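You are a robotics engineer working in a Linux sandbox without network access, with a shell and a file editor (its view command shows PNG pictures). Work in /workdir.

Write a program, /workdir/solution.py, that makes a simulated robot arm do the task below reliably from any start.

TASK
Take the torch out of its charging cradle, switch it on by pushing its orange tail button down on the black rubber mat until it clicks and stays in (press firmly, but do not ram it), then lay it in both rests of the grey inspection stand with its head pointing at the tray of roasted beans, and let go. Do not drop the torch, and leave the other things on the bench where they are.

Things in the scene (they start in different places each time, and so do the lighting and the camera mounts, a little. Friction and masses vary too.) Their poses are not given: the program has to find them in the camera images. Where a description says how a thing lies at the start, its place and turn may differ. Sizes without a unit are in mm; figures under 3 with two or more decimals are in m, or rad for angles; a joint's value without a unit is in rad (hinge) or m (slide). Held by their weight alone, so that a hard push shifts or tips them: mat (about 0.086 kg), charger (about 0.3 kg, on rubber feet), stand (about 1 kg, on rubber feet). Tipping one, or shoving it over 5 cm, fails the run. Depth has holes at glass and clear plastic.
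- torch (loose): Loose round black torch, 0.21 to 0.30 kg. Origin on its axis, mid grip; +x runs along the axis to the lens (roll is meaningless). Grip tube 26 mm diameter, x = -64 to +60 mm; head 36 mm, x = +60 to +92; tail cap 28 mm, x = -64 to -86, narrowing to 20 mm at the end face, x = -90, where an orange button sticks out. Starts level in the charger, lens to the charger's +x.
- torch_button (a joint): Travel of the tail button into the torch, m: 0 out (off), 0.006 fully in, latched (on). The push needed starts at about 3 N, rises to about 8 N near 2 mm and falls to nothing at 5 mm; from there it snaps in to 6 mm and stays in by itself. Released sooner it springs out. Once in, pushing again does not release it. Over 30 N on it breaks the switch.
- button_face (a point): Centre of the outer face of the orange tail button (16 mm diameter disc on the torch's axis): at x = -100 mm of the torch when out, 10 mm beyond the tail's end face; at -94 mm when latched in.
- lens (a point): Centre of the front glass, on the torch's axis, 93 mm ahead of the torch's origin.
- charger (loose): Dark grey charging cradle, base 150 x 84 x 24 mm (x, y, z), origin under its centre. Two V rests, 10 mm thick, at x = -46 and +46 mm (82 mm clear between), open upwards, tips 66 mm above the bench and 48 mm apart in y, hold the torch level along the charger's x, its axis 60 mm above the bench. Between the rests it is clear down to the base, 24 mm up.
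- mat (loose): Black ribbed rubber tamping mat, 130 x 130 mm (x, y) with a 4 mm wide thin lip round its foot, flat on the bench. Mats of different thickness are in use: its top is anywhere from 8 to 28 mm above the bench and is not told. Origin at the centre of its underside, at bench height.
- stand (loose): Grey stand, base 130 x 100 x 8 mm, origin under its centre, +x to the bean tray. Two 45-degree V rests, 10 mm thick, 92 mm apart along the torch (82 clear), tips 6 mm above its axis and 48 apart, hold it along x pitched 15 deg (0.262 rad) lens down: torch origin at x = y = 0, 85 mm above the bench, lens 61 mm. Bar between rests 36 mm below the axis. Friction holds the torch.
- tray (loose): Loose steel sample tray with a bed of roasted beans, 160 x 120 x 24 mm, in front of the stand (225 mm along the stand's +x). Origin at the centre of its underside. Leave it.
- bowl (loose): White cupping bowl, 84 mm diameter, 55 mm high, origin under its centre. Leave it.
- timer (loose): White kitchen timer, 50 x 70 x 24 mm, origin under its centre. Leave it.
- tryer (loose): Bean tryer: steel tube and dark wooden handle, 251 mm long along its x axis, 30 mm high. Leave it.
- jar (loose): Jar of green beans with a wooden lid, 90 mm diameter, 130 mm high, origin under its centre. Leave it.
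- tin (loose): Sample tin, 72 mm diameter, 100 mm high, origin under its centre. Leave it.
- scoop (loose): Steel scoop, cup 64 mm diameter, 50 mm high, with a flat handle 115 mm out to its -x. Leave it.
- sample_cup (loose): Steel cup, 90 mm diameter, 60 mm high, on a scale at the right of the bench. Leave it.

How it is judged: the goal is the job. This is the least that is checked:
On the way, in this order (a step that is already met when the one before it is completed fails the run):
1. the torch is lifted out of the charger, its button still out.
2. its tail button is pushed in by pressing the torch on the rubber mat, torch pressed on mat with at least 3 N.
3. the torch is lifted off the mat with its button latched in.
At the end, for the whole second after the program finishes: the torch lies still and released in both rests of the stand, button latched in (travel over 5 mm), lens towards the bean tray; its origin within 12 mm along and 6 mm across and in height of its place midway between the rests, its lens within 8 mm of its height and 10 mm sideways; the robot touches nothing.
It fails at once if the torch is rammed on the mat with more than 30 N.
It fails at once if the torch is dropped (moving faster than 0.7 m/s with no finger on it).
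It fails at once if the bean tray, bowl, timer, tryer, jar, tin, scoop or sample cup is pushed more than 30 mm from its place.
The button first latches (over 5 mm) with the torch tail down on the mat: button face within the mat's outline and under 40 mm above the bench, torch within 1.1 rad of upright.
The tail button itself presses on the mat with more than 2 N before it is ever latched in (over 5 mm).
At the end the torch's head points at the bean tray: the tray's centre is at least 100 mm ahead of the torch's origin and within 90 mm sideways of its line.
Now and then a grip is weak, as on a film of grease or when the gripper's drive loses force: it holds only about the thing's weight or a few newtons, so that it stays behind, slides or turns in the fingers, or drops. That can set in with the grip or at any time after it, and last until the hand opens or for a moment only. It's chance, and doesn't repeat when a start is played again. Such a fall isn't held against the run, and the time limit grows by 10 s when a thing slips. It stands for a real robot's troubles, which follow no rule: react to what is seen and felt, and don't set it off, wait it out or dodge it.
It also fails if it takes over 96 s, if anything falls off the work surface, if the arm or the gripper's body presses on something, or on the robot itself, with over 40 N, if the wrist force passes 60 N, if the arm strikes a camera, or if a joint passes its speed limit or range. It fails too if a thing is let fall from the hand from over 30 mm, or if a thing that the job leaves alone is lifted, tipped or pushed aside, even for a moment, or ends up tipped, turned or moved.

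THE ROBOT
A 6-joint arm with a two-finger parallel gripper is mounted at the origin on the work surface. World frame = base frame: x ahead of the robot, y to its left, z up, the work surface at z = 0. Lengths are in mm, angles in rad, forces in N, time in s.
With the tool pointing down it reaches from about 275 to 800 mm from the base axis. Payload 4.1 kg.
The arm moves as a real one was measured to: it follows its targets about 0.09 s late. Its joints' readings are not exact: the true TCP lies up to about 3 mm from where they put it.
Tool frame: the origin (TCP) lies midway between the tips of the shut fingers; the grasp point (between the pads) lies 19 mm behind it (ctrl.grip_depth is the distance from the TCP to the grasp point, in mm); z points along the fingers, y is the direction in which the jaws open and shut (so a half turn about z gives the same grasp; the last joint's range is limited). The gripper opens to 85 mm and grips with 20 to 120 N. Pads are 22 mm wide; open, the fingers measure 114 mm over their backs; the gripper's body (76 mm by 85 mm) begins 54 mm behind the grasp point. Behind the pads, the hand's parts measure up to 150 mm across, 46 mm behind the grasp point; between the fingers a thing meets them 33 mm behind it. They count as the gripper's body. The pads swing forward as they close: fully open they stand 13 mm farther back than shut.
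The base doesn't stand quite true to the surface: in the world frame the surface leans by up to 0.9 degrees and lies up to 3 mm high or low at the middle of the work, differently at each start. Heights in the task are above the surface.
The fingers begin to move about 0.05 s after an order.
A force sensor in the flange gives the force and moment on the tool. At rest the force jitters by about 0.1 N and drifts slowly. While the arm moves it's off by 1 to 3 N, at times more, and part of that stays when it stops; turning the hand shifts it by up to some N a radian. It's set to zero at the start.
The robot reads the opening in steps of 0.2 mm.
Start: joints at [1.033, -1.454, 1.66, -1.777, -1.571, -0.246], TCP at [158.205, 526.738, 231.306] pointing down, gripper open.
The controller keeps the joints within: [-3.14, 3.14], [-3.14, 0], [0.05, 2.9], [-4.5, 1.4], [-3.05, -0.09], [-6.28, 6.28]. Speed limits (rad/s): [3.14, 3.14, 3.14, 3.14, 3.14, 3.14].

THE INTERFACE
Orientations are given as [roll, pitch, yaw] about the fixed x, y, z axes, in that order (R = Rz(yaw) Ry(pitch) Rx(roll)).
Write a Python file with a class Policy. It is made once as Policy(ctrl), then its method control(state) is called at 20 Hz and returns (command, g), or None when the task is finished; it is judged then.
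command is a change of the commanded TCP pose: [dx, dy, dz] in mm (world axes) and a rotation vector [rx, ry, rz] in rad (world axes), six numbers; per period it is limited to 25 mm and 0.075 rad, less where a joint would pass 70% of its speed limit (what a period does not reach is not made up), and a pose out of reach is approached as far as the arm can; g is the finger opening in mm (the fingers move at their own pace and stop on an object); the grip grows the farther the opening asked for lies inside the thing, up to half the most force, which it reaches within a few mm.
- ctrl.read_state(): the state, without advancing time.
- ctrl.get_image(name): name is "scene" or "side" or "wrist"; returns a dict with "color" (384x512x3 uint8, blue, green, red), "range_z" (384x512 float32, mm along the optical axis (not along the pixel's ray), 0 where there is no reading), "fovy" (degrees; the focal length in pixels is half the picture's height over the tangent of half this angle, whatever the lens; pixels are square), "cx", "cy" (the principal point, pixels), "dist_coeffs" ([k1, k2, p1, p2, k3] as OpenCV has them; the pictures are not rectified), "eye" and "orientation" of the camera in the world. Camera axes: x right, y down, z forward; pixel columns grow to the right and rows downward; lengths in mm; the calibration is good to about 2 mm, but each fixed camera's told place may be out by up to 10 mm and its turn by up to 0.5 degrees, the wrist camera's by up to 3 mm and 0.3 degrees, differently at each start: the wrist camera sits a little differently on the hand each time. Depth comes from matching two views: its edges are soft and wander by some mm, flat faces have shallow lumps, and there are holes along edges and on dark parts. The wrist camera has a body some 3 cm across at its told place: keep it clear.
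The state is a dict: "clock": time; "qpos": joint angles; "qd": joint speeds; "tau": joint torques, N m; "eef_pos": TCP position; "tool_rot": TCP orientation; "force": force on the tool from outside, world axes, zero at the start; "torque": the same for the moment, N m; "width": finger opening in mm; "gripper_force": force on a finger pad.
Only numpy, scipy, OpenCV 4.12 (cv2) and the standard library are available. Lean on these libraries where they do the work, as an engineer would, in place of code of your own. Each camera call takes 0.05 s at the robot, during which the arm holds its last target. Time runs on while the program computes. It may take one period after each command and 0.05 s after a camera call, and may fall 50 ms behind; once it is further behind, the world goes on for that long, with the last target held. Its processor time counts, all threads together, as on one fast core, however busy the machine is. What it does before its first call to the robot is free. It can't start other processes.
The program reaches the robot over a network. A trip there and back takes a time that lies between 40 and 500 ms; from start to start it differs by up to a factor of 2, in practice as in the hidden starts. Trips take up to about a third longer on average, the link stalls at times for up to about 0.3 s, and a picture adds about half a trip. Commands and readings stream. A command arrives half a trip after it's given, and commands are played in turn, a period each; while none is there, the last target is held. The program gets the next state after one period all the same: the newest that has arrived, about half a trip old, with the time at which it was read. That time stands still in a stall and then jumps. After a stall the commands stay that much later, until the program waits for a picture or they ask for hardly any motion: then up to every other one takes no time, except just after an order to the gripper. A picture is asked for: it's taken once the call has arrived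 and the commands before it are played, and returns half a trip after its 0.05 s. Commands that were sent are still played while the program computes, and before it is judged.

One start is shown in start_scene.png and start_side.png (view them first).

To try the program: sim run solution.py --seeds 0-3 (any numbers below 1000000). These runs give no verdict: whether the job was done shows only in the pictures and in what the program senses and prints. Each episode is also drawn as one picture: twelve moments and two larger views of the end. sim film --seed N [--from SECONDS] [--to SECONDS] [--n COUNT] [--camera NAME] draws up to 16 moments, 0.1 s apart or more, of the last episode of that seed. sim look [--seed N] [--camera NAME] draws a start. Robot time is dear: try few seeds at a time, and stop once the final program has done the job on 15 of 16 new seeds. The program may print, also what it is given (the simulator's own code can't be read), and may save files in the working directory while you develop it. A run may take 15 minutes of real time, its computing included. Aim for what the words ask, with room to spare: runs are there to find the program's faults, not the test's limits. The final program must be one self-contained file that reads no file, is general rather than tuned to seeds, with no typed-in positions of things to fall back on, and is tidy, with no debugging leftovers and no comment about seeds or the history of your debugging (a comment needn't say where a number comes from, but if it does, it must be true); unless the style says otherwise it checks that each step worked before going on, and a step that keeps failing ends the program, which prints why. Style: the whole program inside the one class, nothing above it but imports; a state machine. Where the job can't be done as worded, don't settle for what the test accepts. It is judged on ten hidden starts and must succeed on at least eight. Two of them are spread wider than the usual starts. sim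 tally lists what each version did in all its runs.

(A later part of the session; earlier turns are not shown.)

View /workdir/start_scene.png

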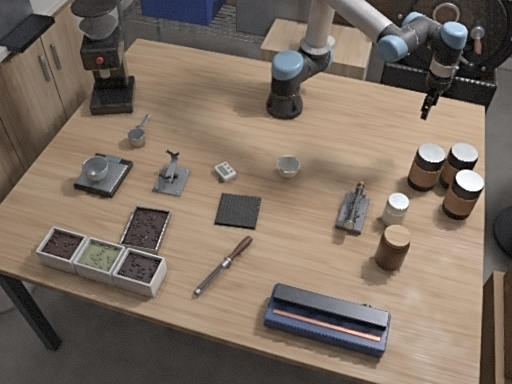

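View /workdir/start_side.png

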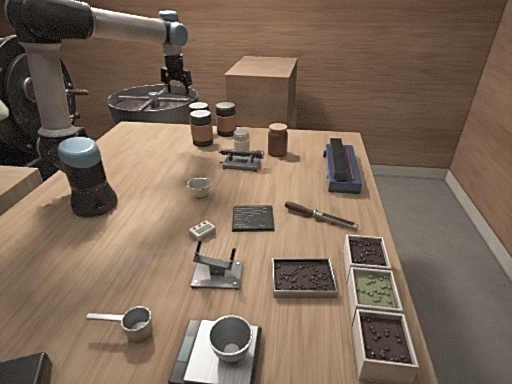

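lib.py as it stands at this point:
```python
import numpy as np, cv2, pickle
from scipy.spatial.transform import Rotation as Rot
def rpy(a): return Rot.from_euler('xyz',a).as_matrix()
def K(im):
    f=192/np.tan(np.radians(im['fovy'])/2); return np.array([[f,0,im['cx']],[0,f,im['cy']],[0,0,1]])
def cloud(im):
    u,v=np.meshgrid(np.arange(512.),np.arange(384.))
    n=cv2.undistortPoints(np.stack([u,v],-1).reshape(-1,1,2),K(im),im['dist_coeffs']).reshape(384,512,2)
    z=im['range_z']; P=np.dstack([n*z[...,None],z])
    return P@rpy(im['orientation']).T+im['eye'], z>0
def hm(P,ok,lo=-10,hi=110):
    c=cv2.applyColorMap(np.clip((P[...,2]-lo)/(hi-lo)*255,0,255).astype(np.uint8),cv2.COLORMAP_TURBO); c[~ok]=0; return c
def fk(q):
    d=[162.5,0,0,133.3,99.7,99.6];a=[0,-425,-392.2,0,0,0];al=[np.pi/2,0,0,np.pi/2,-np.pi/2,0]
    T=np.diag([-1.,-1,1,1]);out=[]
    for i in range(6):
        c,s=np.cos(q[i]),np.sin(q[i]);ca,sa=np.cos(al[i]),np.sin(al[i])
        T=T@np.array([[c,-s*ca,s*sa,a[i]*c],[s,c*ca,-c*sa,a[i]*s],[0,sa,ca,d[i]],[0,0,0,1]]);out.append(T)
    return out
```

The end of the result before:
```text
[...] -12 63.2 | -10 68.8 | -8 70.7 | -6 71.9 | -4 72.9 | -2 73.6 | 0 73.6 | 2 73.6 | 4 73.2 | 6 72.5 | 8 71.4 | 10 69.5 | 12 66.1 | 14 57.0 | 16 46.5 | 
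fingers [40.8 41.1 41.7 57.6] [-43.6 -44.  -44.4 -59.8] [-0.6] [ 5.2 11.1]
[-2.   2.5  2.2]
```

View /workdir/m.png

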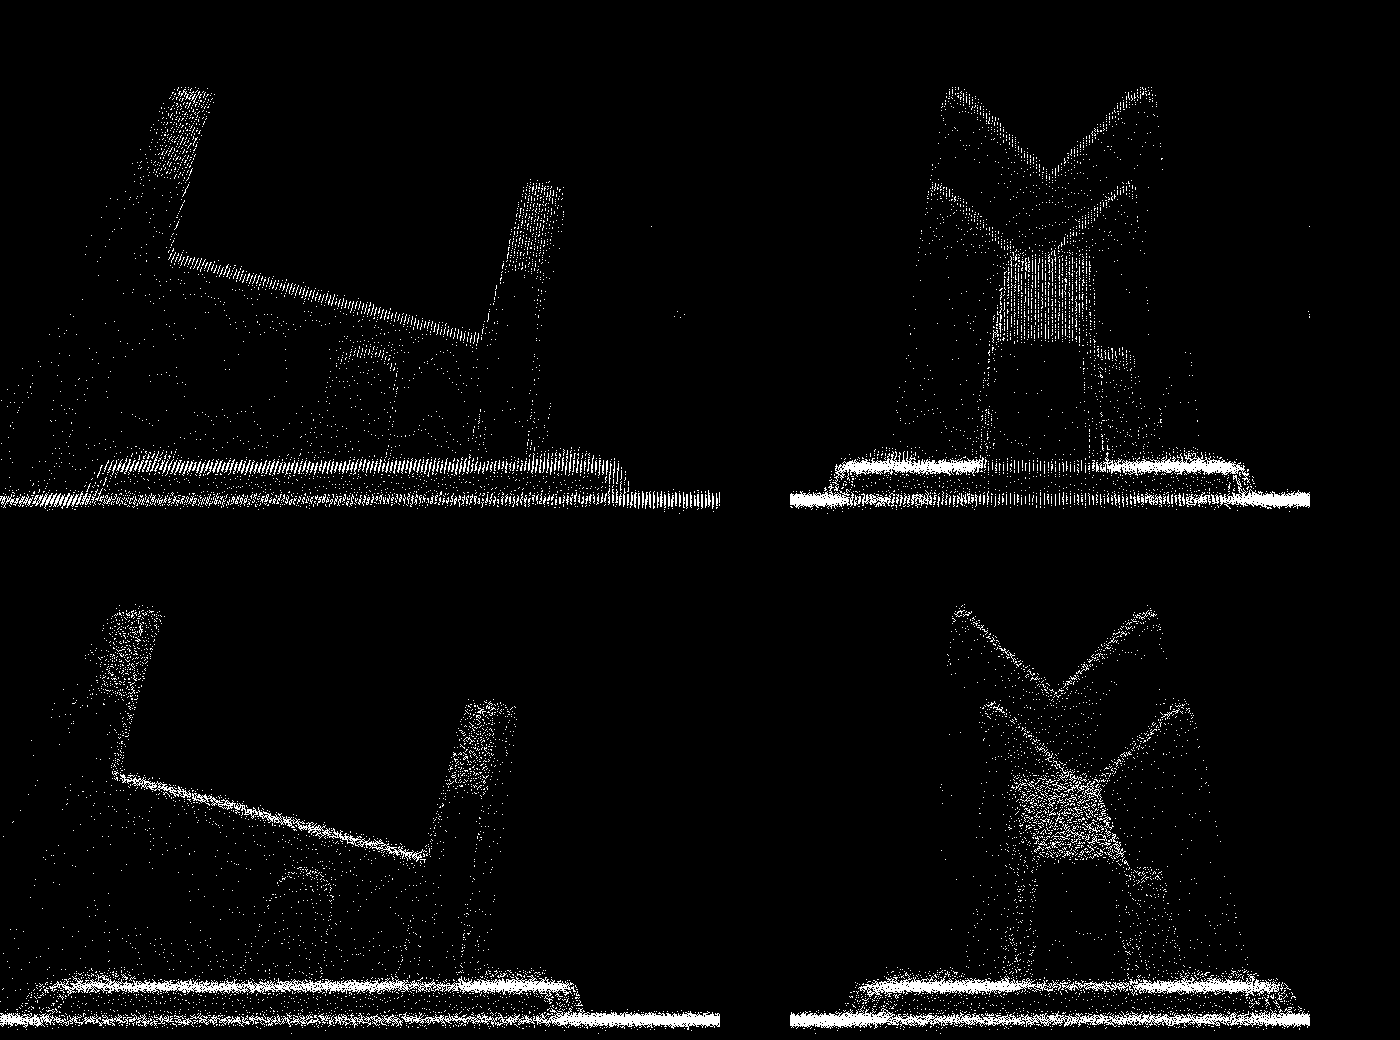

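```bash
cd /workdir; cat > solution.py <<'E'
import cv2
import numpy as np
from scipy import ndimage
from scipy.optimize import least_squares
from scipy.spatial.transform import Rotation


class Policy:
    """Takes the torch from its charger, clicks it on against the mat and lays it in the stand.

    A state machine: each state is a generator that yields one TCP target per period and returns
    the name of the next state.

        survey > inspect_stand > inspect_mat > inspect_torch > grasp > lift > carry_to_mat > press
               > leave_mat > carry_to_stand > seat > inspect_torch > done

    After a slip the torch is gripped anew where it stands on the mat (regrip), or is put down
    (carry_to_charger, seat) and picked up again; if it has left the fingers, find_torch looks for it.

    Poses are 4x4 matrices, in mm. A torch pose has x towards the lens and z on the side of the hand.
    The tube is gripped with the hand leaning towards the head and the camera facing the tail, so the
    wrist stays high when the torch is upright and the button stays in view.
    """

    DT = 0.05
    UP = np.array([0.0, 0.0, 1.0])
    MAX_VISITS = {"survey": 4, "inspect_stand": 3, "inspect_mat": 3, "inspect_torch": 10, "find_torch": 5,
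                  "grasp": 5, "lift": 5, "carry_to_mat": 6, "press": 6, "regrip": 3, "leave_mat": 5,
                  "carry_to_charger": 3, "carry_to_stand": 5, "seat": 6}

    # Arm: link lengths (the last one up to the TCP) and the joint range the planner may use.
    D1, A2, A3, D4, D5, D6 = 163.0, 425.0, 392.0, 134.0, 100.0, 273.3
    Q_LOW = np.array([-3.0, -3.0, 0.3, -4.35, -2.85, -6.15])
    Q_HIGH = np.array([3.0, -0.12, 2.72, 1.25, -0.3, 6.15])

    # Hand: finger openings, lean (degrees), and how far behind the TCP the torch's axis is held.
    WIDE, AJAR, SHUT = 85.0, 48.0, 12.0
    LEAN, HOLD_DEPTH = 30, 16.0
    EMPTY_WIDTH, FIRM_GRIP = 18.0, 25.0

    # Torch: radius along the axis, and places on the axis.
    PROFILE_X = (-100, -90.1, -90, -86, -64.1, -64, 59.9, 60, 93)
    PROFILE_R = (8, 8, 10, 14, 14, 13, 13, 18, 18)
    BUTTON_OUT, BUTTON_IN, RING, LENS = -100.0, -94.0, -69.0, 93.0

    PRESS_FORCE, SEAT_FORCE = 13.0, 5.0
    STAND_PITCH, STAND_HEIGHT, TRAY_AHEAD = 0.262, 85.0, 225.0

    # Bench map for the fixed cameras. An outline is a list of rectangles or rectangular rings:
    # (layer, weight, centre x, half length, half width, inner half length, inner half width).
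    CELL, MAP_LOW, MAP_SHAPE = 5.0, np.array([100.0, -750.0]), (180, 300)
    OUTLINES = {
        "charger": (np.pi, [("high", 2, 0, 88, 11, 0, 0), ("low", 1, 0, 70, 40, 99, 22),
                            ("bench", 1, 0, 95, 60, 99, 48)]),
        "stand": (2 * np.pi, [("high", 1, 0, 48, 8, 0, 0), ("low", 1, 0, 62, 48, 99, 24),
                              ("bench", 1, 0, 80, 66, 70, 55), ("low", 1.5, TRAY_AHEAD, 76, 56, 0, 0),
                              ("bench", 1, TRAY_AHEAD, 96, 76, 85, 65)]),
        "mat": (np.pi / 2, [("low", 1, 0, 62, 62, 0, 0), ("bench", 1, 0, 84, 84, 72, 72)]),
    }

    def __init__(self, ctrl):
        self.ctrl = ctrl
        self.reading = None
        self.target = self.home = None          # commanded TCP pose; the pose at the start
        self.last_step = np.zeros(3)
        self.opening = self.WIDE
        self.camera = None                      # wrist camera in the tool frame
        self.first_views = {}                   # the fixed cameras' pictures of the untouched bench
        self.rough = {}                         # name: (xy, yaw) from the scene camera
        self.ruled_out = {name: [] for name in self.OUTLINES}
        self.scene_shift = np.zeros(2)          # wrist camera's places minus the scene camera's
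        self.bench = np.zeros(3)                # z = a x + b y + c where the wrist camera last looked
        self.obstacles = {}
        self.stand = self.charger = None        # the torch's pose when it lies in each
        self.mat = None                         # centre of the mat's top
        self.expected = None                    # where to look for the torch: (xyz, yaw)
        self.torch = None                       # its pose when it was last seen lying
        self.held = None                        # its pose in the tool frame while gripped
        self.rest = None                        # its pose where it is to be put down
        self.button_out = True
        self.switched_on = False
        self.visits = dict.fromkeys(self.MAX_VISITS, 0)
        self.trouble = ""
        self.state = self.running = None
        self.enter("survey")

    # ------------------------------------------------------------------ state machine

    def control(self, state):
        self.reading = state
        if self.target is None:
            self.target = self.home = self.measured()
        if self.held is not None and state["width"] < self.EMPTY_WIDTH:
            self.enter(self.lose_torch("the torch left the fingers"))
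        while self.running is not None:
            try:
                target = next(self.running)
            except StopIteration as end:
                self.enter(end.value)
            except RuntimeError as error:
                self.enter(self.note(str(error), "failed"))
            else:
                self.last_step, turn = self.difference(target, self.target)
                self.target = target
                return np.r_[self.last_step, turn], self.opening
        return None

    def enter(self, name):
        self.state, self.running = name, None
        if name == "done":
            print("Done: the torch is switched on and lies in the stand.")
        elif name == "failed":
            print(f"Giving up: {self.trouble}.")
        elif self.visits[name] >= self.MAX_VISITS[name]:
            print(f"Giving up after {self.visits[name]} tries of '{name}': {self.trouble}.")
        else:
            self.visits[name] += 1
            self.running = getattr(self, name)()

    def note(self, trouble, next_state):
        self.trouble = trouble
        print(f"{self.reading['clock']:.1f} s, {self.state}: {trouble}")
        return next_state

    def lose_torch(self, trouble):
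        self.held = None
        return self.note(trouble, "find_torch")

    # ------------------------------------------------------------------ states

    def survey(self):
        """Find charger, stand and mat roughly with the scene camera."""
        if not self.first_views:
            self.first_views = {name: self.ctrl.get_image(name) for name in ("scene", "side")}
            self.calibrate_camera(self.ctrl.get_image("wrist"))
        points, colours, _ = self.cloud(self.first_views["scene"])
        heights = self.height(points, self.fit_bench(points))
        layers = self.bench_layers(points, heights, colours)
        grid = (np.dstack(np.indices(self.MAP_SHAPE)) + 0.5) * self.CELL + self.MAP_LOW
        radius = np.linalg.norm(grid, axis=2)
        taken = []
        for name, (turn, parts) in self.OUTLINES.items():
            free = (radius > 250) & (radius < 850)
            for xy in taken + self.ruled_out[name]:
                free &= np.linalg.norm(grid - xy, axis=2) > 85
            score, cell, yaw = self.match_outline(layers, parts, turn, free)
            if score < 0.5:
                return self.note(f"the scene camera does not see the {name}", "failed")
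            self.rough[name] = (grid[cell], yaw)
            taken.append(grid[cell])
            if name == "stand":
                taken.append(grid[cell] + self.TRAY_AHEAD * np.array([np.cos(yaw), np.sin(yaw)]))
        tall = (heights > 85) & (heights < 200) & (np.linalg.norm(points[:, :2], axis=1) > 220)
        tall &= np.linalg.norm(points[:, :2] - self.rough["stand"][0], axis=1) > 75
        self.obstacles["scene"] = self.thin_out(np.c_[points[tall, :2] + self.scene_shift, heights[tall]], 8)
        xy, yaw = self.rough["charger"]
        self.expected = (np.r_[xy, 60], yaw if xy @ [np.cos(yaw), np.sin(yaw)] > 0 else yaw - np.pi)
        yield self.target
        return "inspect_stand" if self.stand is None else "inspect_mat" if self.mat is None else "inspect_torch"

    def inspect_stand(self):
        xy, yaw = self.rough["stand"]
        yield from self.aim_camera(np.r_[xy, 50], yaw)
        for _ in range(2):
            self.stand = self.fit_stand(self.look_at_bench("stand")[0], xy, yaw)
            if self.stand is not None:
                self.scene_shift = self.stand[:2, 3] - xy
                self.obstacles["scene"][:, :2] += self.scene_shift
                return "inspect_mat"
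        self.ruled_out["stand"].append(xy)
        return self.note("what looked like the stand is something else", "survey")

    def inspect_mat(self):
        xy = self.rough["mat"][0] + self.scene_shift
        yield from self.aim_camera(np.r_[xy, 20], np.arctan2(xy[1], xy[0]))
        for _ in range(2):
            self.mat = self.fit_mat(self.look_at_bench("mat")[0], xy)
            if self.mat is not None:
                return "inspect_torch"
        self.ruled_out["mat"].append(xy)
        return self.note("what looked like the mat is something else", "survey")

    def inspect_torch(self):
        """Measure the lying torch: either the job is done or the torch is to be picked up."""
        place, yaw = self.expected
        yield from self.aim_camera(place, yaw)
        torch = self.look_for_torch(place)
        if torch is None:
            torch = self.look_for_torch(place)
        if torch is None and self.charger is None:
            self.ruled_out["charger"].append(place[:2])
            return self.note("what looked like the charger holds no torch", "survey")
        if torch is None:
            return self.note("the torch is not where it was expected", "find_torch")
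        if self.charger is None:
            self.charger = torch
        self.torch = torch
        self.expect(torch)
        if self.switched_on and self.button_out:
            self.switched_on = False
            return self.note("the button is out", "grasp")
        if self.switched_on and self.lies_in(self.stand, torch):
            return "done"
        if not self.lies_in(self.charger, torch, 30) and not self.lies_in(self.stand, torch, 30):
            yield from self.wait(0.4)
            again = self.look_for_torch(torch[:3, 3])
            if again is None or self.moved(again, torch, 1.5, 0.03):
                self.expect(torch if again is None else again)
                return self.note("the torch is still rolling", "inspect_torch")
        return "grasp"

    def find_torch(self):
        """Look for a lost torch with the fixed cameras; failing that, in the charger and the stand."""
        yield from self.brake()
        self.opening = self.AJAR
        yield from self.wait(0.3)
        rise = max(0.0, 180 - self.target[2, 3])
        yield from self.move(self.shifted(self.target, rise * self.UP), 150)
        place = self.find_newcomer()
        if place is None and self.visits["find_torch"] % 2 == 0:
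            yield from self.travel(self.home)
            place = self.find_newcomer()
        if place is None:
            self.expect(min(self.charger, self.stand, key=lambda T: np.linalg.norm(T[:3, 3] - self.target[:3, 3])))
        else:
            self.expected = (place, np.arctan2(place[1], place[0]))
        return "inspect_torch"

    def grasp(self):
        options = []
        for lean in (self.LEAN, 20, 10, 0, -15):
            for roll in (0, 10, -10, 20, -20):
                for along in (0, 10, -10, 20, -20):
                    for depth in (self.HOLD_DEPTH, 11, 8):
                        hand = self.hand_on_torch(lean, roll, along, depth)
                        cost = 0.5 * (self.LEAN - lean) + 0.3 * abs(roll) + 0.4 * abs(along) + self.HOLD_DEPTH - depth
                        grip = self.torch @ hand
                        options.append((cost, [self.backed(grip, d) for d in (0, 25, 55)], grip))
        grip = self.choose(options, self.AJAR)
        if grip is None:
            return self.note("there is no room to grip the torch where it lies", "failed")
        self.opening = self.AJAR
        yield from self.travel(self.backed(grip, 55))
        if not (yield from self.move(grip, 70, guard=12)):
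            yield from self.move(self.backed(grip, 55), 100)
            return self.note("the hand touched something on the way in", "inspect_torch")
        yield from self.set_fingers(self.SHUT)
        if not 23 < self.reading["width"] < 30:
            trouble = f"the fingers closed to {self.reading['width']:.0f} mm, not on the tube"
            yield from self.let_go()
            return self.note(trouble, "inspect_torch")
        self.held = np.linalg.inv(grip) @ self.torch
        return "lift"

    def lift(self):
        gripped = self.held
        yield from self.move(self.shifted(self.target, 35 * self.UP), 70)
        if self.look_in_hand() is None:
            return self.lose_torch("the torch is not seen in the hand")
        if self.moved(self.held, gripped, 8, 0.12) or self.reading["gripper_force"] < self.FIRM_GRIP:
            self.rest = self.torch
            return self.note("the grip is weak", "seat")
        return "carry_to_stand" if self.switched_on else "carry_to_mat"

    def carry_to_mat(self):
        """Stand the torch up over the mat, high enough that it may slide down to its head."""
        now = self.reading["qpos"]
        options = []
        for heading in np.radians(np.arange(-180, 180, 15)):
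            over = self.upright(heading, 60)
            q = self.joints(over, now)
            if q is not None:
                options.append((10 * np.linalg.norm(q - now), [self.upright(heading, -12), over], over))
        over = self.choose(options, 26)
        if over is None:
            return self.note("held like this, the torch cannot be stood on the mat", "carry_to_charger")
        yield from self.travel(over)
        if self.look_in_hand() is None:
            return self.lose_torch("the torch is not seen in the hand")
        return "press"

    def press(self):
        """Push the tail on the mat until the force is well beyond the button's peak."""
        side = (self.target @ self.held)[:3, 1]
        heading = np.arctan2(-side[0], side[1])
        if self.clearance(self.upright(heading, -8), 26) < 0.3:
            return self.note("the torch has turned in the fingers", "carry_to_mat")
        yield from self.move(self.upright(heading, 14), 80)
        before = self.held
        points = self.look_in_hand()
        if points is None:
            return self.lose_torch("the torch is not seen in the hand")
        if self.moved(self.held, before, 6, 0.03):
            yield from self.move(self.upright(heading, 14), 40)
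        top = points[(np.linalg.norm(points[:, :2] - self.mat[:2], axis=1) < 50) & (abs(points[:, 2] - self.mat[2]) < 7)]
        if len(top) > 200:
            self.mat[2] = np.median(top[:, 2])
        gap = self.apply(self.target @ self.held, [self.button_face(), 0, 0])[2] - self.mat[2]
        stroke = 6.0 if self.button_out else 0.0
        slid_down = max(0.0, np.linalg.inv(self.held)[0, 3])
        firm = yield from self.feel_down(self.UP, gap + stroke - 2.5, gap + stroke + 5 + slid_down, self.PRESS_FORCE)
        if not firm:
            return self.note("the torch slides in the fingers when pressed", "regrip")
        return "leave_mat"

    def regrip(self):
        """Open and shut the fingers round the torch while it stands on the mat."""
        self.look_in_hand()
        if (self.target @ self.held)[2, 0] > np.cos(0.05):
            self.opening = self.reading["width"] + 8
            yield from self.wait(0.3)
            yield from self.set_fingers(self.SHUT)
        yield from self.move(self.shifted(self.target, 14 * self.UP), 50)
        if self.look_in_hand() is None:
            return self.lose_torch("the torch is not seen in the hand")
        return "press"

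    def leave_mat(self):
        gripped = self.held
        yield from self.move(self.shifted(self.target, 60 * self.UP), 90)
        if self.look_in_hand() is None:
            return self.lose_torch("the torch is not seen in the hand")
        self.switched_on = not self.button_out
        if not self.switched_on:
            return self.note("the button did not stay in", "press")
        if self.moved(self.held, gripped, 8, 0.12) or self.reading["gripper_force"] < self.FIRM_GRIP:
            return self.note("the grip is weak", "press")
        return "carry_to_stand"

    def carry_to_charger(self):
        return (yield from self.carry_to(self.charger))

    def carry_to_stand(self):
        return (yield from self.carry_to(self.stand))

    def seat(self):
        """Lower the torch until its support is felt, and let go."""
        up = self.rest[:3, 2]
        yield from self.move(self.hand_for(self.rest, 22 * up), 80)
        yield from self.move(self.hand_for(self.rest, 6 * up), 50)
        touched = yield from self.feel_down(up, 4, 11, self.SEAT_FORCE, centring=True)
        self.expect(self.rest)
        gap = (self.measured() @ self.held - self.rest)[:3, 3] @ up
        if touched and gap > 5:
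            self.note(f"the torch met something {gap:.0f} mm above its place", None)
        yield from self.let_go()
        return "inspect_torch"

    # ------------------------------------------------------------------ steps shared by states

    def carry_to(self, seat):
        """Bring the torch over a pair of rests, and again if it has shifted in the hand on the way."""
        for _ in range(3):
            self.rest = self.plan_rest(seat)
            if self.rest is None:
                return self.note("held like this, the torch cannot be laid in the rests", "failed")
            gripped = self.held
            yield from self.travel(self.hand_for(self.rest, 45 * self.rest[:3, 2], seat))
            if self.look_in_hand() is None:
                return self.lose_torch("the torch is not seen in the hand")
            if not self.moved(self.held, gripped, 4, 0.07):
                break
            self.note("the torch has shifted in the fingers", None)
        return "seat"

    def plan_rest(self, seat):
        """The torch's pose in the rests: midway, unless the fingers then have no room between them."""
        options = []
        for shift in (0, 5, -5, 12, -12, 20, -20, 28, -28):
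            for roll in (0, 10, -10, 20, -20):
                rest = seat @ self.pose([shift, 0, 0])
                rolled = self.with_hand_side(rest @ self.pose(rotation=self.rot("x", np.radians(roll))))
                hand = self.hand_for(rolled, np.zeros(3))
                cost = abs(shift) + 30 * (abs(shift) > 5) + 0.3 * abs(roll)
                options.append((cost, [hand, self.backed(hand, 30)], rolled))
        return self.choose(options, self.AJAR)

    def aim_camera(self, place, yaw):
        """Move to where the wrist camera looks down on a place, with the hand turned as for gripping."""
        options = []
        for lean in (self.LEAN, 15, 0, -15):
            for turn in (0, 0.6, -0.6, np.pi):
                for distance in (310, 370):
                    R = self.rot("z", yaw + turn) @ self.hand_on_torch(lean, 0, 0, 0)[:3, :3]
                    view = self.pose(place - R @ self.apply(self.camera, [0, -15, distance]), R)
                    options.append((0.3 * (self.LEAN - lean) + 10 * abs(turn) + 0.1 * distance, [view], view))
        view = self.choose(options, self.WIDE)
        if view is None:
            raise RuntimeError("the place to be looked at is out of reach")
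        self.opening = self.WIDE if self.target[2, 3] > 170 else self.opening
        yield from self.travel(view, settle=False)
        self.opening = self.WIDE
        yield from self.settle()

    def let_go(self):
        self.held = None
        yield from self.set_fingers(self.AJAR)
        yield from self.move(self.backed(self.target, 55), 100)

    def expect(self, torch):
        self.expected = (torch[:3, 3], np.arctan2(torch[1, 0], torch[0, 0]))

    def lies_in(self, seat, torch, along=8):
        local = np.linalg.inv(seat) @ torch
        ends = self.apply(local, [[-46, 0, 0], [46, 0, 0]])
        return local[0, 0] > 0 and abs(local[0, 3]) < along and abs(ends[:, 1:]).max() < along / 2

    def button_face(self):
        return self.BUTTON_OUT if self.button_out else self.BUTTON_IN

    def hand_on_torch(self, lean, roll, along, depth):
        R = self.rot("yx", np.radians([lean, roll])) @ np.diag([-1.0, 1.0, -1.0])
        return self.pose(np.array([along, 0, 0]) + depth * R[:, 2], R)

    def hand_for(self, torch, offset):
        """The hand pose that puts the held torch at a pose moved by an offset."""
        return self.shifted(torch @ np.linalg.inv(self.held), offset)

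    def upright(self, heading, gap):
        """The hand pose that holds the torch tail down, its button a gap above the mat's centre."""
        R = self.rot("yz", [-np.pi / 2, heading])
        return self.hand_for(self.pose(self.mat, R), (gap - self.button_face()) * self.UP)

    # ------------------------------------------------------------------ motion

    def wait(self, seconds):
        for _ in range(round(seconds / self.DT)):
            yield self.target

    def brake(self):
        while np.linalg.norm(self.last_step) > 0.5:
            yield self.shifted(self.target, 0.6 * self.last_step)

    def settle(self):
        """Wait for the arm to reach its target; if it comes to rest elsewhere, make up the rest."""
        goal, still, stamp = self.target, 0, None
        for _ in range(80):
            yield self.target
            if not self.moved(self.measured(), self.target, 0.4, 0.004) and abs(self.reading["qd"]).max() < 0.03:
                return
            if self.reading["clock"] != stamp:
                stamp = self.reading["clock"]
                still = still + 1 if abs(self.reading["qd"]).max() < 0.01 else 0
            if still > 25:
                if self.moved(self.measured(), goal, 2, 0.01):
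                    self.target = self.measured()
                    yield from self.follow(self.line(goal), 60)
                return

    def set_fingers(self, opening):
        """Order an opening and wait until the fingers have moved and come to rest."""
        self.opening = opening
        start, widths = self.reading["width"], {}
        for _ in range(40):
            yield self.target
            widths[self.reading["clock"]] = self.reading["width"]
            last = list(widths.values())[-4:]
            if len(last) == 4 and np.ptp(last) < 0.5 and max(abs(w - start) for w in widths.values()) > 2:
                return

    def line(self, goal):
        start = self.target
        step, turn = self.difference(goal, start)
        return lambda u: self.pose(start[:3, 3] + u * step, Rotation.from_rotvec(u * turn).as_matrix() @ start[:3, :3])

    def follow(self, path, speed, turn_rate=1.1, guard=None):
        """Run along path(0..1) with a smooth start and stop; False if a guard force cut it short."""
        samples = [path(u) for u in np.linspace(0, 1, 21)]
        q, slowest = self.reading["qpos"], 0.0
        for a, b in zip(samples, samples[1:]):
            step, turn = self.difference(b, a)
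            slowest = max(slowest, np.linalg.norm(step) / speed, np.linalg.norm(turn) / turn_rate)
            qa, qb = self.joints(a, q), None
            if qa is not None:
                q, qb = qa, self.joints(b, qa)
            if qb is not None:
                slowest = max(slowest, abs(qb - qa).max() / 1.5)
        count = int(max(0.3, 1.5 * 20 * slowest) / self.DT) + 1
        force = self.reading["force"]
        for u in np.arange(1, count + 1) / count:
            yield path(u * u * (3 - 2 * u))
            if guard and np.linalg.norm(self.reading["force"] - force) > guard:
                return False
        return True

    def move(self, goal, speed, guard=None):
        arrived = yield from self.follow(self.line(goal), speed, 0.7, guard)
        if arrived:
            yield from self.settle()
        return arrived

    def travel(self, goal, settle=True):
        """Swing to a pose in joint space, on an arc just high enough to clear what is on the bench."""
        start = self.target
        q0 = self.joints(start, self.reading["qpos"], check=False)
        q1 = self.joints(goal, q0)
        if q1 is None:
            raise RuntimeError("a pose is out of reach")
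        if abs(q1[5]) > 5.5:
            q1[5] -= 2 * np.pi * np.sign(q1[5])

        def arc(rise):
            return lambda u: self.shifted(self.links(q0 + u * (q1 - q0))[-1], rise * np.sin(np.pi * u) * self.UP)

        def room(T):
            return self.clearance(T, self.opening, self.held)

        wanted = min(1.5, 0.9 * room(start), 0.9 * room(goal))
        rooms = {}
        for rise in (0, 25, 50, 80, 120, 170):
            rooms[rise] = min(room(arc(rise)(u)) for u in np.linspace(0.06, 0.94, 15))
            if rooms[rise] >= wanted:
                break
        rise = max(rooms, key=rooms.get)
        if rooms[rise] < min(wanted, 0.2):
            raise RuntimeError("there is no free path")
        yield from self.follow(arc(rise), *((380, 1.35) if self.held is None else (260, 1.0)))
        if settle:
            yield from self.settle()

    def feel_down(self, up, free, limit, stop_force, centring=False):
        """Lower the hand until a force is felt (True) or a travel limit is reached (False).

        Readings come late, so the target is kept on a short lead ahead of the position that was read
        with the force. Only over the first `free` mm, where nothing hard is expected, is the lead long.
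        """
        zero = []
        for _ in range(4):
            yield self.target
            zero.append(self.reading["force"])
        zero = np.mean(zero, axis=0)
        start, origin = self.target, self.reading["eef_pos"]
        depth, aside = 0.0, np.zeros(3)
        for _ in range(300):
            force = self.reading["force"] - zero
            push, reached = force @ up, (origin - self.reading["eef_pos"]) @ up
            if push > stop_force or reached > limit:
                break
            lead = 4.0 if push < 2.5 else 2.0
            ceiling = max(reached + 0.7, min(reached + lead, free))
            depth = max(depth, min(depth + 0.8, ceiling))
            yield self.shifted(start, aside - depth * up)
        return push > stop_force

    # ------------------------------------------------------------------ planning

    def choose(self, options, opening):
        """From (cost, hand poses, result) options, the result that is cheapest and has room."""
        best, best_cost = None, np.inf
        for cost, poses, result in sorted(options, key=lambda option: option[0]):
            if cost >= best_cost:
                break
            room = np.inf
            for T in poses:
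                room = min(room, self.clearance(T, opening))
                if room < 0.3:
                    break
            total = cost + 30 * max(0.0, 1 - room)
            if room >= 0.3 and total < best_cost:
                best, best_cost = result, total
        return best

    def clearance(self, T, opening, torch=None):
        """Least gap round arm, hand and a carried torch, as a share of the gap each part should have."""
        q = self.joints(T, np.zeros(6))
        if q is None:
            return -10.0
        obstacles = np.vstack(list(self.obstacles.values()))
        obstacles = obstacles[np.linalg.norm(obstacles - T[:3, 3], axis=1) < 420]
        half, back = opening / 2, 13 * (opening / 85) ** 2
        boxes = [([0, 0, -123], [38, 43, 50], 12), (self.camera[:3, 3], [20, 20, 20], 15),
                 ([0, 0, -80], [15, 63 + 0.14 * opening, 22], 10)]
        for side in (1, -1):
            boxes.append(([0, side * (half + 5), -19 - back], [11, 6, 19], 5))
            boxes.append(([0, side * (half + 13), -52 - back / 2], [18, 16, 14], 8))
        boxes = [(T @ self.pose(centre), np.array(size), gap) for centre, size, gap in boxes]
        if torch is not None:
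            boxes.append((T @ torch, np.array([100, 16, 16]), 15))
        room = []
        for frame, size, gap in boxes:
            room.append((self.height(frame[:3, 3], self.bench) - abs(frame[2, :3]) @ size) / gap)
            if len(obstacles):
                room.append(self.box_distance((obstacles - frame[:3, 3]) @ frame[:3, :3], size).min() / gap)
        _, elbow, forearm_end, wrist1, wrist2, _ = (F[:3, 3] for F in self.links(q))
        for centre in (forearm_end, wrist1, wrist2):
            room.append((centre[2] - 100) / 30)
            if len(obstacles):
                room.append((np.linalg.norm(obstacles - centre, axis=1).min() - 62) / 30)
        offset = 138 * np.array([-np.sin(q[0]), np.cos(q[0]), 0])
        hand = self.apply(T, [[0, 0, 0], [0, 35, -75], [0, -35, -75], [0, 0, -130], self.camera[:3, 3]])
        shoulder = self.D1 * self.UP
        for a, b, radius in ((elbow, forearm_end, 45), (shoulder + offset, elbow + offset, 62), (0 * shoulder, shoulder, 85)):
            u = np.clip((hand - a) @ (b - a) / np.sum((b - a) ** 2), 0, 1)
            room.append((np.linalg.norm(hand - a - u[:, None] * (b - a), axis=1).min() - radius - 42) / 15)
        return min(room)

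    # ------------------------------------------------------------------ kinematics

    def links(self, q):
        """The frame after each joint; the last is the tool frame."""
        table = [(self.D1, 0, np.pi / 2), (0, -self.A2, 0), (0, -self.A3, 0),
                 (self.D4, 0, np.pi / 2), (self.D5, 0, -np.pi / 2), (self.D6, 0, 0)]
        T, frames = np.diag([-1.0, -1.0, 1.0, 1.0]), []
        for angle, (d, a, twist) in zip(np.asarray(q) - [0, 0, 0, 0, 0, np.pi / 2], table):
            c, s, ct, st = np.cos(angle), np.sin(angle), np.cos(twist), np.sin(twist)
            T = T @ np.array([[c, -s * ct, s * st, a * c], [s, c * ct, -c * st, a * s], [0, st, ct, d], [0, 0, 0, 1]])
            frames.append(T)
        return frames

    def joints(self, T, near, check=True):
        """Elbow-up joint angles for a tool pose, the last joint closest to near's; None if out of range."""
        z = T[:3, 2]
        wrist = T[:3, 3] - self.D6 * z
        radius = np.hypot(*wrist[:2])
        if check and radius < self.D4 + 50:
            return None
        q1 = np.arctan2(wrist[1], wrist[0]) - np.arcsin(min(1.0, self.D4 / radius))
        out, side = np.array([np.cos(q1), np.sin(q1), 0]), np.array([-np.sin(q1), np.cos(q1), 0])
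        q5 = -np.arccos(np.clip(z @ side, -1, 1))
        axis = self.unit(np.cross(z, side))
        reach = wrist - self.D5 * axis
        r, h = reach @ out, reach[2] - self.D1
        q3 = np.arccos(np.clip((r * r + h * h - self.A2 ** 2 - self.A3 ** 2) / (2 * self.A2 * self.A3), -1, 1))
        q2 = -np.arctan2(h, r) - np.arctan2(self.A3 * np.sin(q3), self.A2 + self.A3 * np.cos(q3))
        q4 = -np.pi / 2 - np.arctan2(axis[2], axis @ out) - q2 - q3
        q = np.array([q1, q2, q3, q4, q5, 0.0])
        if check and (np.any(q < self.Q_LOW) or np.any(q > self.Q_HIGH)):
            return None
        x = self.links(q)[-1][:3, :3].T @ T[:3, 0]
        q[5] = near[5] + (np.arctan2(x[1], x[0]) - near[5] + np.pi) % (2 * np.pi) - np.pi
        return q

    # ------------------------------------------------------------------ cameras

    def cloud(self, image, frame=None):
        """Points (in the world, or placed by a given camera pose), their colours, and which are off depth edges."""
        depth = image["range_z"]
        rows, cols = depth.shape
        f = rows / 2 / np.tan(np.radians(image["fovy"]) / 2)
        K = np.array([[f, 0, image["cx"]], [0, f, image["cy"]], [0, 0, 1]])
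        ok = depth > 0
        pixels = np.argwhere(ok)[:, None, ::-1].astype(np.float32)
        rays = cv2.undistortPoints(pixels, K, np.asarray(image["dist_coeffs"], float)).reshape(-1, 2)
        points = np.c_[rays, np.ones(len(rays))] * depth[ok][:, None]
        kernel = np.ones((3, 3), np.uint8)
        spread = cv2.dilate(depth, kernel) - cv2.erode(np.where(ok, depth, np.float32(1e5)), kernel)
        frame = self.eye(image) if frame is None else frame
        return self.apply(frame, points), image["color"][ok].astype(float), spread[ok] < 0.022 * depth[ok]

    def eye(self, image):
        return self.pose(image["eye"], self.rot("xyz", image["orientation"]))

    def calibrate_camera(self, image):
        """The wrist camera's place on the hand, set sideways so that the open fingers look symmetric."""
        self.camera = np.linalg.inv(self.measured()) @ self.eye(image)
        points, _, _ = self.cloud(image, self.camera)
        y = points[(abs(points[:, 0]) < 8) & (abs(points[:, 2] + 25) < 12) & (abs(abs(points[:, 1]) - 43) < 9), 1]
        if min(np.sum(y > 0), np.sum(y < 0)) > 30:
            self.camera[1, 3] -= (np.median(y[y > 0]) + np.median(y[y < 0])) / 2

    def look_at_bench(self, name):
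        """Wrist picture as world points without the hand; renews the bench plane and the obstacles."""
        points, colours, solid = self.cloud(self.ctrl.get_image("wrist"), self.camera)
        beyond = points[:, 2] > 15
        points, colours, solid = self.apply(self.measured(), points[beyond]), colours[beyond], solid[beyond]
        self.bench = self.fit_bench(points)
        self.obstacles[name] = self.thin_out(points[solid & (self.height(points, self.bench) > 5)], 4)
        return points, colours

    def look_for_torch(self, near):
        """The pose of the torch lying near a place, or None. The torch itself is no obstacle."""
        points, colours = self.look_at_bench("torch")
        guess = self.search_lying_torch(points, near)
        eye = (self.measured() @ self.camera)[:3, 3]
        fits = [self.fit_torch(points, colours, guess @ self.pose(rotation=self.rot("z", turn)), eye, 16)
                for turn in (0, np.pi)]
        score, torch, button_out = max(fits, key=lambda fit: fit[0])
        if score < 120:
            del self.obstacles["torch"]
            return None
        self.button_out = button_out
        for name, obstacle in self.obstacles.items():
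            local = self.apply(np.linalg.inv(torch), obstacle)
            outside = np.hypot(local[:, 1], local[:, 2]) > self.radius(local[:, 0]) + 5
            self.obstacles[name] = obstacle[outside | (abs(local[:, 0]) > 108)]
        return self.frame_along(torch[:3, 3], torch[:3, 0], self.UP)

    def look_in_hand(self):
        """Renew the torch's pose in the hand; returns the picture's world points, or None if it is not seen."""
        for _ in range(2):
            points, colours, _ = self.cloud(self.ctrl.get_image("wrist"), self.camera)
            near = (abs(points[:, 1]) < 11) & (np.linalg.norm(points, axis=1) < 170)
            near &= (abs(points[:, 0]) > 22) | (points[:, 2] > -48)
            guess = self.search_held_torch(points[near])
            score, torch, button_out = self.fit_torch(points[near], colours[near], guess, self.camera[:3, 3], 75)
            if score > 45:
                self.held = self.frame_along(torch[:3, 3], torch[:3, 0], guess[:3, 2])
                self.button_out = button_out
                return self.apply(self.measured(), points)
        return None

    def find_newcomer(self):
        """Where a fixed camera sees something torch-sized that was not there at the start, or None."""
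        for name, first in self.first_views.items():
            image = self.ctrl.get_image(name)
            depth, before = image["range_z"], first["range_z"]
            nearer = ((before > 0) & (before - depth > 12))[depth > 0]
            points, colours, _ = self.cloud(image)
            heights = self.height(points, self.fit_bench(points))
            new = nearer & (heights > 12) & (heights < 110) & (colours.sum(axis=1) < np.median(colours.sum(axis=1)))
            new &= abs(np.linalg.norm(points[:, :2], axis=1) - 580) < 380
            for blob in self.blobs(points[new], 8):
                centre, size, _ = cv2.minAreaRect(blob[:, :2].astype(np.float32))
                if len(blob) > 60 and 70 < max(size) < 260:
                    return np.r_[centre + (self.scene_shift if name == "scene" else np.zeros(2)), 30]
        return None

    # ------------------------------------------------------------------ finding things in points

    def fit_bench(self, points):
        P = points[(abs(points[:, 2]) < 45) & (points[:, 0] > 0) & (points[:, 0] < 950) & (abs(points[:, 1]) < 750)][::7]
        if len(P) < 100:
            raise RuntimeError("the bench is not in view")
        A = np.c_[P[:, :2], np.ones(len(P))]
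        plane = np.array([0, 0, np.percentile(P[:, 2], 30)])
        for band in (12, 8, 6, 4, 3, 2.5):
            keep = abs(A @ plane - P[:, 2]) < band
            plane = np.linalg.lstsq(A[keep], P[keep, 2], rcond=None)[0]
        return plane

    def bench_layers(self, points, heights, colours):
        """Maps from above of the share of points that are bare bench, a low thing or a high thing."""
        cell = np.floor((points[:, :2] - self.MAP_LOW) / self.CELL).astype(int)
        ok = np.all((cell >= 0) & (cell < self.MAP_SHAPE), axis=1) & (heights > -20) & (heights < 200)
        h, colours, index = heights[ok], colours[ok], np.ravel_multi_index(cell[ok].T, self.MAP_SHAPE)
        warmth, shade = self.warmth(colours), colours.sum(axis=1)
        unlike_wood = (warmth < 0.55 * np.median(warmth)) | (shade < 0.55 * np.median(shade))
        thing = 0.5 * np.clip((h - 2) / 5, 0, 1) + 0.5 * unlike_wood
        votes = {"bench": (1 - thing) * (h < 12), "low": thing * (h < 35), "high": 1.0 * ((h > 35) & (h < 100))}

        def gather(weights):
            total = np.bincount(index, weights, np.prod(self.MAP_SHAPE)).reshape(self.MAP_SHAPE)
            return cv2.GaussianBlur(total.astype(np.float32), (0, 0), 0.6)

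        count = gather(np.ones(len(h)))
        return {name: (gather(vote) + 0.02) / (count + 0.06) for name, vote in votes.items()}

    def match_outline(self, layers, parts, turn, free):
        """Best (score, map cell, yaw) of an outline over the free cells."""
        n = int(max(np.hypot(part[2] + part[3], part[4]) for part in parts) / self.CELL) + 1
        gx, gy = np.mgrid[-n:n + 1, -n:n + 1] * self.CELL
        best = (0.0, None, None)
        for yaw in np.arange(0, turn - 0.01, np.radians(10)):
            x, y = gx * np.cos(yaw) + gy * np.sin(yaw), gy * np.cos(yaw) - gx * np.sin(yaw)
            kernels = {}
            for layer, weight, cx, hx, hy, ix, iy in parts:
                area = (abs(x - cx) <= hx) & (abs(y) <= hy) & ~((abs(x - cx) < ix) & (abs(y) < iy))
                kernels[layer] = kernels.get(layer, 0) + weight * area / area.sum()
            score = sum(cv2.filter2D(layers[layer], -1, kernel.astype(np.float32), borderType=cv2.BORDER_CONSTANT)
                        for layer, kernel in kernels.items()) * free / sum(part[1] for part in parts)
            if score.max() > best[0]:
                best = (score.max(), np.unravel_index(score.argmax(), score.shape), yaw)
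        return best

    def fit_mat(self, points, xy):
        """The centre of the mat's top, or None if the flat thing at xy is not 130 mm square."""
        h, distance = self.height(points, self.bench), np.linalg.norm(points[:, :2] - xy, axis=1)
        if np.sum(distance < 30) < 50:
            return None
        top = np.median(h[distance < 30])
        for blob in self.blobs(points[(abs(h - top) < 2) & (distance < 140)], 2)[:1]:
            centre, size, _ = cv2.minAreaRect(blob[:, :2].astype(np.float32))
            if 5 < top < 33 and 118 < min(size) and max(size) < 148:
                return np.r_[centre, self.bench @ np.r_[centre, 1] + top]
        return None

    def fit_stand(self, points, xy, yaw):
        """The pose the torch has in the stand, from a fit of base, bar and rests; None if they are not there."""
        h = self.height(points, self.bench)
        near = np.linalg.norm(points[:, :2] - xy, axis=1) < 120
        blobs = [b for b in self.blobs(points[near & (h > 34) & (h < 108)], 3) if len(b) > 300]
        if not blobs:
            return None
        upper = min(blobs, key=lambda b: np.linalg.norm(b[:, :2].mean(axis=0) - xy))
        normal = self.unit(np.array([-self.bench[0], -self.bench[1], 1]))
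        seat = self.pose([0, 0, self.STAND_HEIGHT], self.rot("y", self.STAND_PITCH))

        def foot(p):
            heading = np.array([np.cos(p[2]), np.sin(p[2]), 0])
            return self.frame_along([p[0], p[1], self.bench @ [p[0], p[1], 1]], heading - (heading @ normal) * normal, normal)

        def distances(p, P):
            local = self.apply(np.linalg.inv(foot(p) @ seat), P)
            x, y, z = abs(local[:, 0]), abs(local[:, 1]), local[:, 2]
            vee = np.sqrt(np.maximum(abs(x - 46) - 5, 0) ** 2 + np.maximum(y - 25, 0) ** 2 + (z + 18.4 - y) ** 2 / 2)
            bar = np.sqrt(np.maximum(x - 42, 0) ** 2 + np.maximum(y - 11, 0) ** 2 + (z + 36) ** 2)
            return vee, bar

        def residuals(p, base):
            flat = abs(self.apply(np.linalg.inv(foot(p)), base)[:, :2])
            return np.r_[np.minimum(*distances(p, upper[::2])), np.maximum(flat - [64, 49], 0).sum(axis=1)]

        p = np.r_[upper[:, :2].mean(axis=0), yaw]
        plate = points[near & (abs(h - 8) < 1.5)][::3]
        for scale in (5.0, 1.5):
            base = plate[np.all(abs(self.apply(np.linalg.inv(foot(p)), plate)[:, :2]) < [76, 60], axis=1)]
            p = least_squares(residuals, p, args=(base,), loss="cauchy", f_scale=scale, x_scale=[1, 1, 0.02], max_nfev=30).x
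        vee, bar = distances(p, upper)
        ahead = self.apply(np.linalg.inv(foot(p)), upper)[:, 0] > 0
        both_rests = min(np.sum((vee < 2) & ahead), np.sum((vee < 2) & ~ahead)) > 80
        return foot(p) @ seat if both_rests and np.mean(np.minimum(vee, bar) < 2) > 0.55 else None

    def search_lying_torch(self, points, near):
        """The likeliest pose, to some mm, of a straight ridge of the torch's width and length near a place."""
        size, cell = 200, 2.0
        low = near[:2] - size * cell / 2
        index = np.floor((points[:, :2] - low) / cell).astype(int)
        ok = np.all((index >= 0) & (index < size), axis=1)
        top = np.full((size, size), -50, np.float32)
        np.maximum.at(top, tuple(index[ok].T), self.height(points[ok], self.bench))
        top = np.where(top > -50, top, cv2.medianBlur(top, 5))
        centres = np.mgrid[-72:73:4, -72:73:4].reshape(2, -1).T + near[:2]
        x = np.array([-80, -68, -56, -32, -20, -7, 7, 20, 32, 54, 67, 76, 85.0])
        r = self.radius(x)
        line = np.c_[np.ones(len(x)), x]
        probes = np.vstack([np.c_[x, 0 * x], np.c_[x, r + 8], np.c_[x, -r - 8], [[-108, 0], [101, 0]]])
        best = (-np.inf, None)
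        for yaw in np.radians(np.arange(0, 360, 5)):
            at = ((centres[:, None] + probes @ self.rot("z", yaw)[:2, :2].T - low) / cell).astype(int)
            ridge, left, right, ends = np.split(top[at[..., 0], at[..., 1]], [len(x), 2 * len(x), 3 * len(x)], axis=1)
            level, slope = np.linalg.pinv(line) @ (ridge - r).T
            axis = level[:, None] + slope[:, None] * x
            score = np.sum(np.exp(-((ridge - r - axis) / 4) ** 2) * (2.0 + (left < axis + 3) + (right < axis + 3)), axis=1)
            score += 3 * np.sum(ends < axis[:, [0, -1]], axis=1) - 100 * (level < 8)
            k = score.argmax()
            if score[k] > best[0]:
                centre = np.r_[centres[k], level[k] + self.bench @ np.r_[centres[k], 1]]
                best = (score[k], self.frame_along(centre, [np.cos(yaw), np.sin(yaw), slope[k]], self.UP))
        return best[1]

    def search_held_torch(self, points):
        """The likeliest line of the tube between the pads, as a torch pose in the tool frame."""
        middle = points[abs(points[:, 1]) < 5]
        best = (-1, None)
        for lean in range(-70, 80, 2):
            torch = np.linalg.inv(self.hand_on_torch(lean, 0, 0, self.HOLD_DEPTH))
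            count, edges = np.histogram((middle - torch[:3, 3]) @ torch[:3, 2] - 13, np.arange(-24, 25))
            count = ndimage.convolve1d(count, [1, 1, 1], mode="constant")
            if count.max() > best[0]:
                best = (count.max(), torch @ self.pose([0, 0, edges[count.argmax()] + 0.5]))
        return best[1]

    def fit_torch(self, points, colours, torch, eye, slack):
        """Refine a torch pose, sliding it by up to `slack` along its axis.

        Returns (about how many mm of its length agree with the points, the pose, whether the button is out).
        """
        local = self.apply(np.linalg.inv(torch), points)
        near = (np.hypot(local[:, 1], local[:, 2]) < 30) & (abs(local[:, 0]) < 115 + slack)
        points, warmth = points[near], self.warmth(colours[near])
        for band in (5.0, 2.5):
            torch = self.frame_along(torch[:3, 3], torch[:3, 0], eye - torch[:3, 3])
            _, shift = self.slide_profile(self.apply(np.linalg.inv(torch), points), warmth, slack, band)
            torch, slack = torch @ self.pose([shift, 0, 0]), 10
            local = self.apply(np.linalg.inv(torch), points)
            x, r = local[:, 0], self.radius(local[:, 0])
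            smooth = ((x > -84) & (x < 55)) | ((x > 64) & (x < 89))
            on = smooth & (abs(np.hypot(local[:, 1], local[:, 2]) - r) < band) & (local[:, 2] > 0.5 * r)
            if on.sum() < 100:
                return 0.0, torch, self.button_out
            (x, y, z), r = local[on][::2].T, r[on][::2]
            p = least_squares(lambda p: np.hypot(y - p[0] - p[2] * x / 100, z - p[1] - p[3] * x / 100) - r,
                              np.zeros(4), loss="soft_l1", f_scale=0.5, max_nfev=20).x
            torch = torch @ self.frame_along([0, p[0], p[1]], [100, p[2], p[3]], self.UP)
        local = self.apply(np.linalg.inv(torch), points)
        score, shift = self.slide_profile(local, warmth, 6, 1.5)
        x = local[:, 0] - shift
        strip = (abs(local[:, 1]) < 4) & (abs(np.hypot(local[:, 1], local[:, 2]) - self.radius(x)) < 2.5)
        on_cap, on_tip = np.sum(strip & (abs(x + 80) < 4)) / 8, np.sum(strip & (abs(x + 98.2) < 1.5)) / 3
        button_out = on_tip > 0.3 * on_cap if on_cap > 1 else self.button_out
        return score, torch @ self.pose([shift, 0, 0]), button_out

    def slide_profile(self, local, warmth, slack, tolerance):
        """Best (score, shift) of the torch's outline and orange ring along the strip that faces the camera."""
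        rho = np.hypot(local[:, 1], local[:, 2])
        strip = (abs(local[:, 1]) < 4.5) & (local[:, 2] > 4) & (rho < 24)
        if strip.sum() < 30:
            return 0.0, 0.0
        station = np.round(local[strip, 0]).astype(int)
        stations, inverse, count = np.unique(station, return_inverse=True, return_counts=True)
        seen = np.bincount(inverse, rho[strip]) / count
        orange = np.bincount(inverse, warmth[strip]) / count
        orange = np.clip((orange - np.median(orange)) / 0.15, 0, 1)
        weight = np.minimum(1, count / (0.5 * np.median(count)))
        shifts = np.arange(-slack, slack + 0.1, 0.5)
        x = stations - shifts[:, None]
        inside = (x > self.BUTTON_OUT - 1) & (x < self.LENS + 0.5)
        agree = np.where(inside, np.exp(-((seen - self.radius(x)) / tolerance) ** 2), -1.0)
        colour = 3 * np.exp(-((x - self.RING) / 2) ** 2) + np.where(x < -89, 0.5, -0.5)
        score = (agree + orange * colour) @ weight
        return score.max(), shifts[score.argmax()]

    def radius(self, x):
        return np.interp(x, self.PROFILE_X, self.PROFILE_R)

    # ------------------------------------------------------------------ geometry

    def measured(self):
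        return self.pose(self.reading["eef_pos"], self.rot("xyz", self.reading["tool_rot"]))

    def moved(self, A, B, distance, angle):
        """Whether two poses differ by more than a distance or an angle."""
        step, turn = self.difference(A, B)
        return np.linalg.norm(step) > distance or np.linalg.norm(turn) > angle

    def frame_along(self, origin, x, towards):
        """A pose with a given x axis and its z axis as near to a direction as can be."""
        x = self.unit(np.asarray(x, float))
        y = self.unit(np.cross(towards, x))
        return self.pose(origin, np.c_[x, y, np.cross(x, y)])

    def shifted(self, T, offset):
        return self.pose(T[:3, 3] + offset, T[:3, :3])

    def backed(self, T, distance):
        return self.shifted(T, -distance * T[:3, 2])

    @staticmethod
    def pose(position=(0, 0, 0), rotation=None):
        T = np.eye(4)
        T[:3, 3] = position
        if rotation is not None:
            T[:3, :3] = rotation
        return T

    @staticmethod
    def rot(axes, angles):
        return Rotation.from_euler(axes, angles).as_matrix()

    @staticmethod
    def apply(T, points):
        return np.asarray(points) @ T[:3, :3].T + T[:3, 3]

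    @staticmethod
    def difference(A, B):
        return A[:3, 3] - B[:3, 3], Rotation.from_matrix(A[:3, :3] @ B[:3, :3].T).as_rotvec()

    @staticmethod
    def unit(v):
        return v / (np.linalg.norm(v) + 1e-12)

    @staticmethod
    def height(points, plane):
        return points[..., 2] - points[..., :2] @ plane[:2] - plane[2]

    @staticmethod
    def warmth(colours):
        return (colours[:, 2] - colours[:, 0]) / (colours[:, 2] + colours[:, 0] + 1)

    @staticmethod
    def box_distance(local, size):
        excess = abs(local) - size
        return np.linalg.norm(np.maximum(excess, 0), axis=1) + np.minimum(excess.max(axis=1), 0)

    @staticmethod
    def thin_out(points, cell):
        """One point for each cube of a grid that holds at least two."""
        keys = np.floor(points / cell).astype(np.int64) @ [1 << 40, 1 << 20, 1]
        _, first, count = np.unique(keys, return_index=True, return_counts=True)
        return points[first[count > 1]]

    @staticmethod
    def blobs(points, cell):
        """Groups of points that touch when seen from above, largest first."""
        if not len(points):
            return []
        index = tuple(((points[:, :2] - points[:, :2].min(axis=0)) / cell).astype(int).T)
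        filled = np.zeros([axis.max() + 1 for axis in index], bool)
        filled[index] = True
        labels = ndimage.label(filled, np.ones((3, 3)))[0][index]
        return [points[labels == k] for k in np.argsort(-np.bincount(labels))[:8] if k > 0]
E
python3 - <<'E'
s=open('/workdir/solution.py').read()
s=s.replace("self.hand_for(self.rest, 45 * self.rest[:3, 2], seat)","self.hand_for(self.rest, 45 * self.UP)")
s=s.replace("""                rest = seat @ self.pose([shift, 0, 0])
                rolled = self.with_hand_side(rest @ self.pose(rotation=self.rot("x", np.radians(roll))))
                hand = self.hand_for(rolled, np.zeros(3))""","""                rest = seat @ self.pose([shift, 0, 0], self.rot("x", np.radians(roll)))
                hand = self.hand_for(rest, np.zeros(3))""").replace("30)], rolled))","30)], rest))")
s=s.replace("        up = self.rest[:3, 2]\n","        up = self.frame_along(self.rest[:3, 3], self.rest[:3, 0], self.UP)[:3, 2]\n")
s=s.replace("""        self.held = np.linalg.inv(grip) @ self.torch
""","""        self.torch = self.frame_along(self.torch[:3, 3], self.torch[:3, 0], np.cross(self.torch[:3, 0], grip[:3, 1]))
        self.held = np.linalg.inv(grip) @ self.torch
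""")
open('/workdir/solution.py','w').write(s)
E
cat > t3.py <<'E'
from lib import *
from solution import Policy
import glob,time
np.set_printoptions(precision=2,suppress=True,linewidth=200)
class C:
    def get_image(s,n): return s.im
for f in sorted(glob.glob('data/w_*')):
    d=pickle.load(open(f,'rb'));c=C();p=Policy(c)
    p.reading=d['w0'][1];c0=np.linalg.inv(p.measured())@p.eye(d['w0'][0]);p.calibrate_camera(d['w0'][0]);print(p.camera[:3,3]-c0[:3,3])
    c.im,p.reading=d['stand'];_,xy,yaw=d['found']['stand'];P=p.look_at_bench('stand')[0]
    for dx,dy,da in((0,0,0),(20,20,.2),(-20,15,-.2)):
        t=time.time();S=p.fit_stand(P,xy+[dx,dy],yaw+da);print('stand',S[:3,3],S[:3,0]*100,time.time()-t)
    c.im,p.reading=d['mat'];print(p.fit_mat(p.look_at_bench('mat')[0],d['found']['mat'][1]))
    c.im,p.reading=d['charger'];t=time.time()
    ft=p.fit_torch
    def w(*a):
        r=ft(*a);print(' score',r[0],r[2]);return r
    p.fit_torch=w
    T=p.look_for_torch(np.r_[d['found']['charger'][1],60]);print(T[:3,3],T[:3,0]*100,p.height(T[:3,3],p.bench),time.time()-t)
    print({k:len(v) for k,v in p.obstacles.items()})
    for lean in(30,):
      for roll in(0,10,-10):
        print([round(p.clearance(T@p.hand_on_torch(lean,roll,a,16),48),2) for a in(-20,-10,0,10,20)],[round(p.clearance(S@p.hand_on_torch(lean,roll,a,16),48),2) for a in(-20,-10,0,10,20)])
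E
python3 t3.py
```

```text
[0.  2.3 0. ]
stand [409.33 372.47  87.44] [ 96.21  -4.59 -26.87] 0.17390203475952148
stand [409.33 372.45  87.44] [ 96.21  -4.59 -26.87] 0.16617488861083984
stand [409.33 372.45  87.44] [ 96.21  -4.59 -26.87] 0.1571033000946045
[480.03  88.36  26.76]
 score 177.19567577283507 True
 score 80.95692455696205 False
[ 569.52 -210.86   61.1 ] [96.23 27.16 -1.14] 60.30244462858995 0.39015650749206543
{'stand': 3122, 'mat': 2538, 'torch': 2256}
[np.float64(2.06), np.float64(2.14), np.float64(1.8), np.float64(0.89), np.float64(0.81)] [np.float64(1.87), np.float64(1.79), np.float64(1.88), np.float64(0.96), np.float64(0.88)]
[np.float64(1.71), np.float64(1.81), np.float64(1.53), np.float64(0.46), np.float64(0.37)] [np.float64(1.73), np.float64(1.81), np.float64(1.65), np.float64(0.57), np.float64(0.42)]
[np.float64(1.75), np.float64(1.86), np.float64(1.63), np.float64(0.57), np.float64(0.52)] [np.float64(1.12), np.float64(1.07), np.float64(1.11), np.float64(0.66), np.float64(0.48)]
[0.   1.57 0.  ]
stand [ 436.97 -288.65   85.65] [ 96.23  -7.63 -26.11] 0.10988903045654297
stand [ 437.04 -288.62   85.65] [ 96.23  -7.58 -26.11] 0.15093779563903809
stand [ 437.04 -288.62   85.65] [ 96.23  -7.59 -26.11] 0.13151001930236816
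[ 572.95 -116.79   22.64]
 score 183.60107616346517 True
 score 103.16231347059545 False
[435.31 278.7   60.68] [98.52 17.14 -0.5 ] 60.543276460697975 0.2895317077636719
{'stand': 4075, 'mat': 3555, 'torch': 1910}
[np.float64(1.5), np.float64(2.07), np.float64(2.27), np.float64(1.22), np.float64(0.82)] [np.float64(2.1), np.float64(2.18), np.float64(1.85), np.float64(0.93), np.float64(0.89)]
[np.float64(1.17), np.float64(1.75), np.float64(1.99), np.float64(0.99), np.float64(0.39)] [np.float64(1.76), np.float64(1.85), np.float64(1.59), np.float64(0.52), np.float64(0.44)]
[np.float64(1.1), np.float64(1.75), np.float64(2.0), np.float64(0.95), np.float64(0.4)] [np.float64(1.81), np.float64(1.84), np.float64(1.72), np.float64(0.65), np.float64(0.42)]
```

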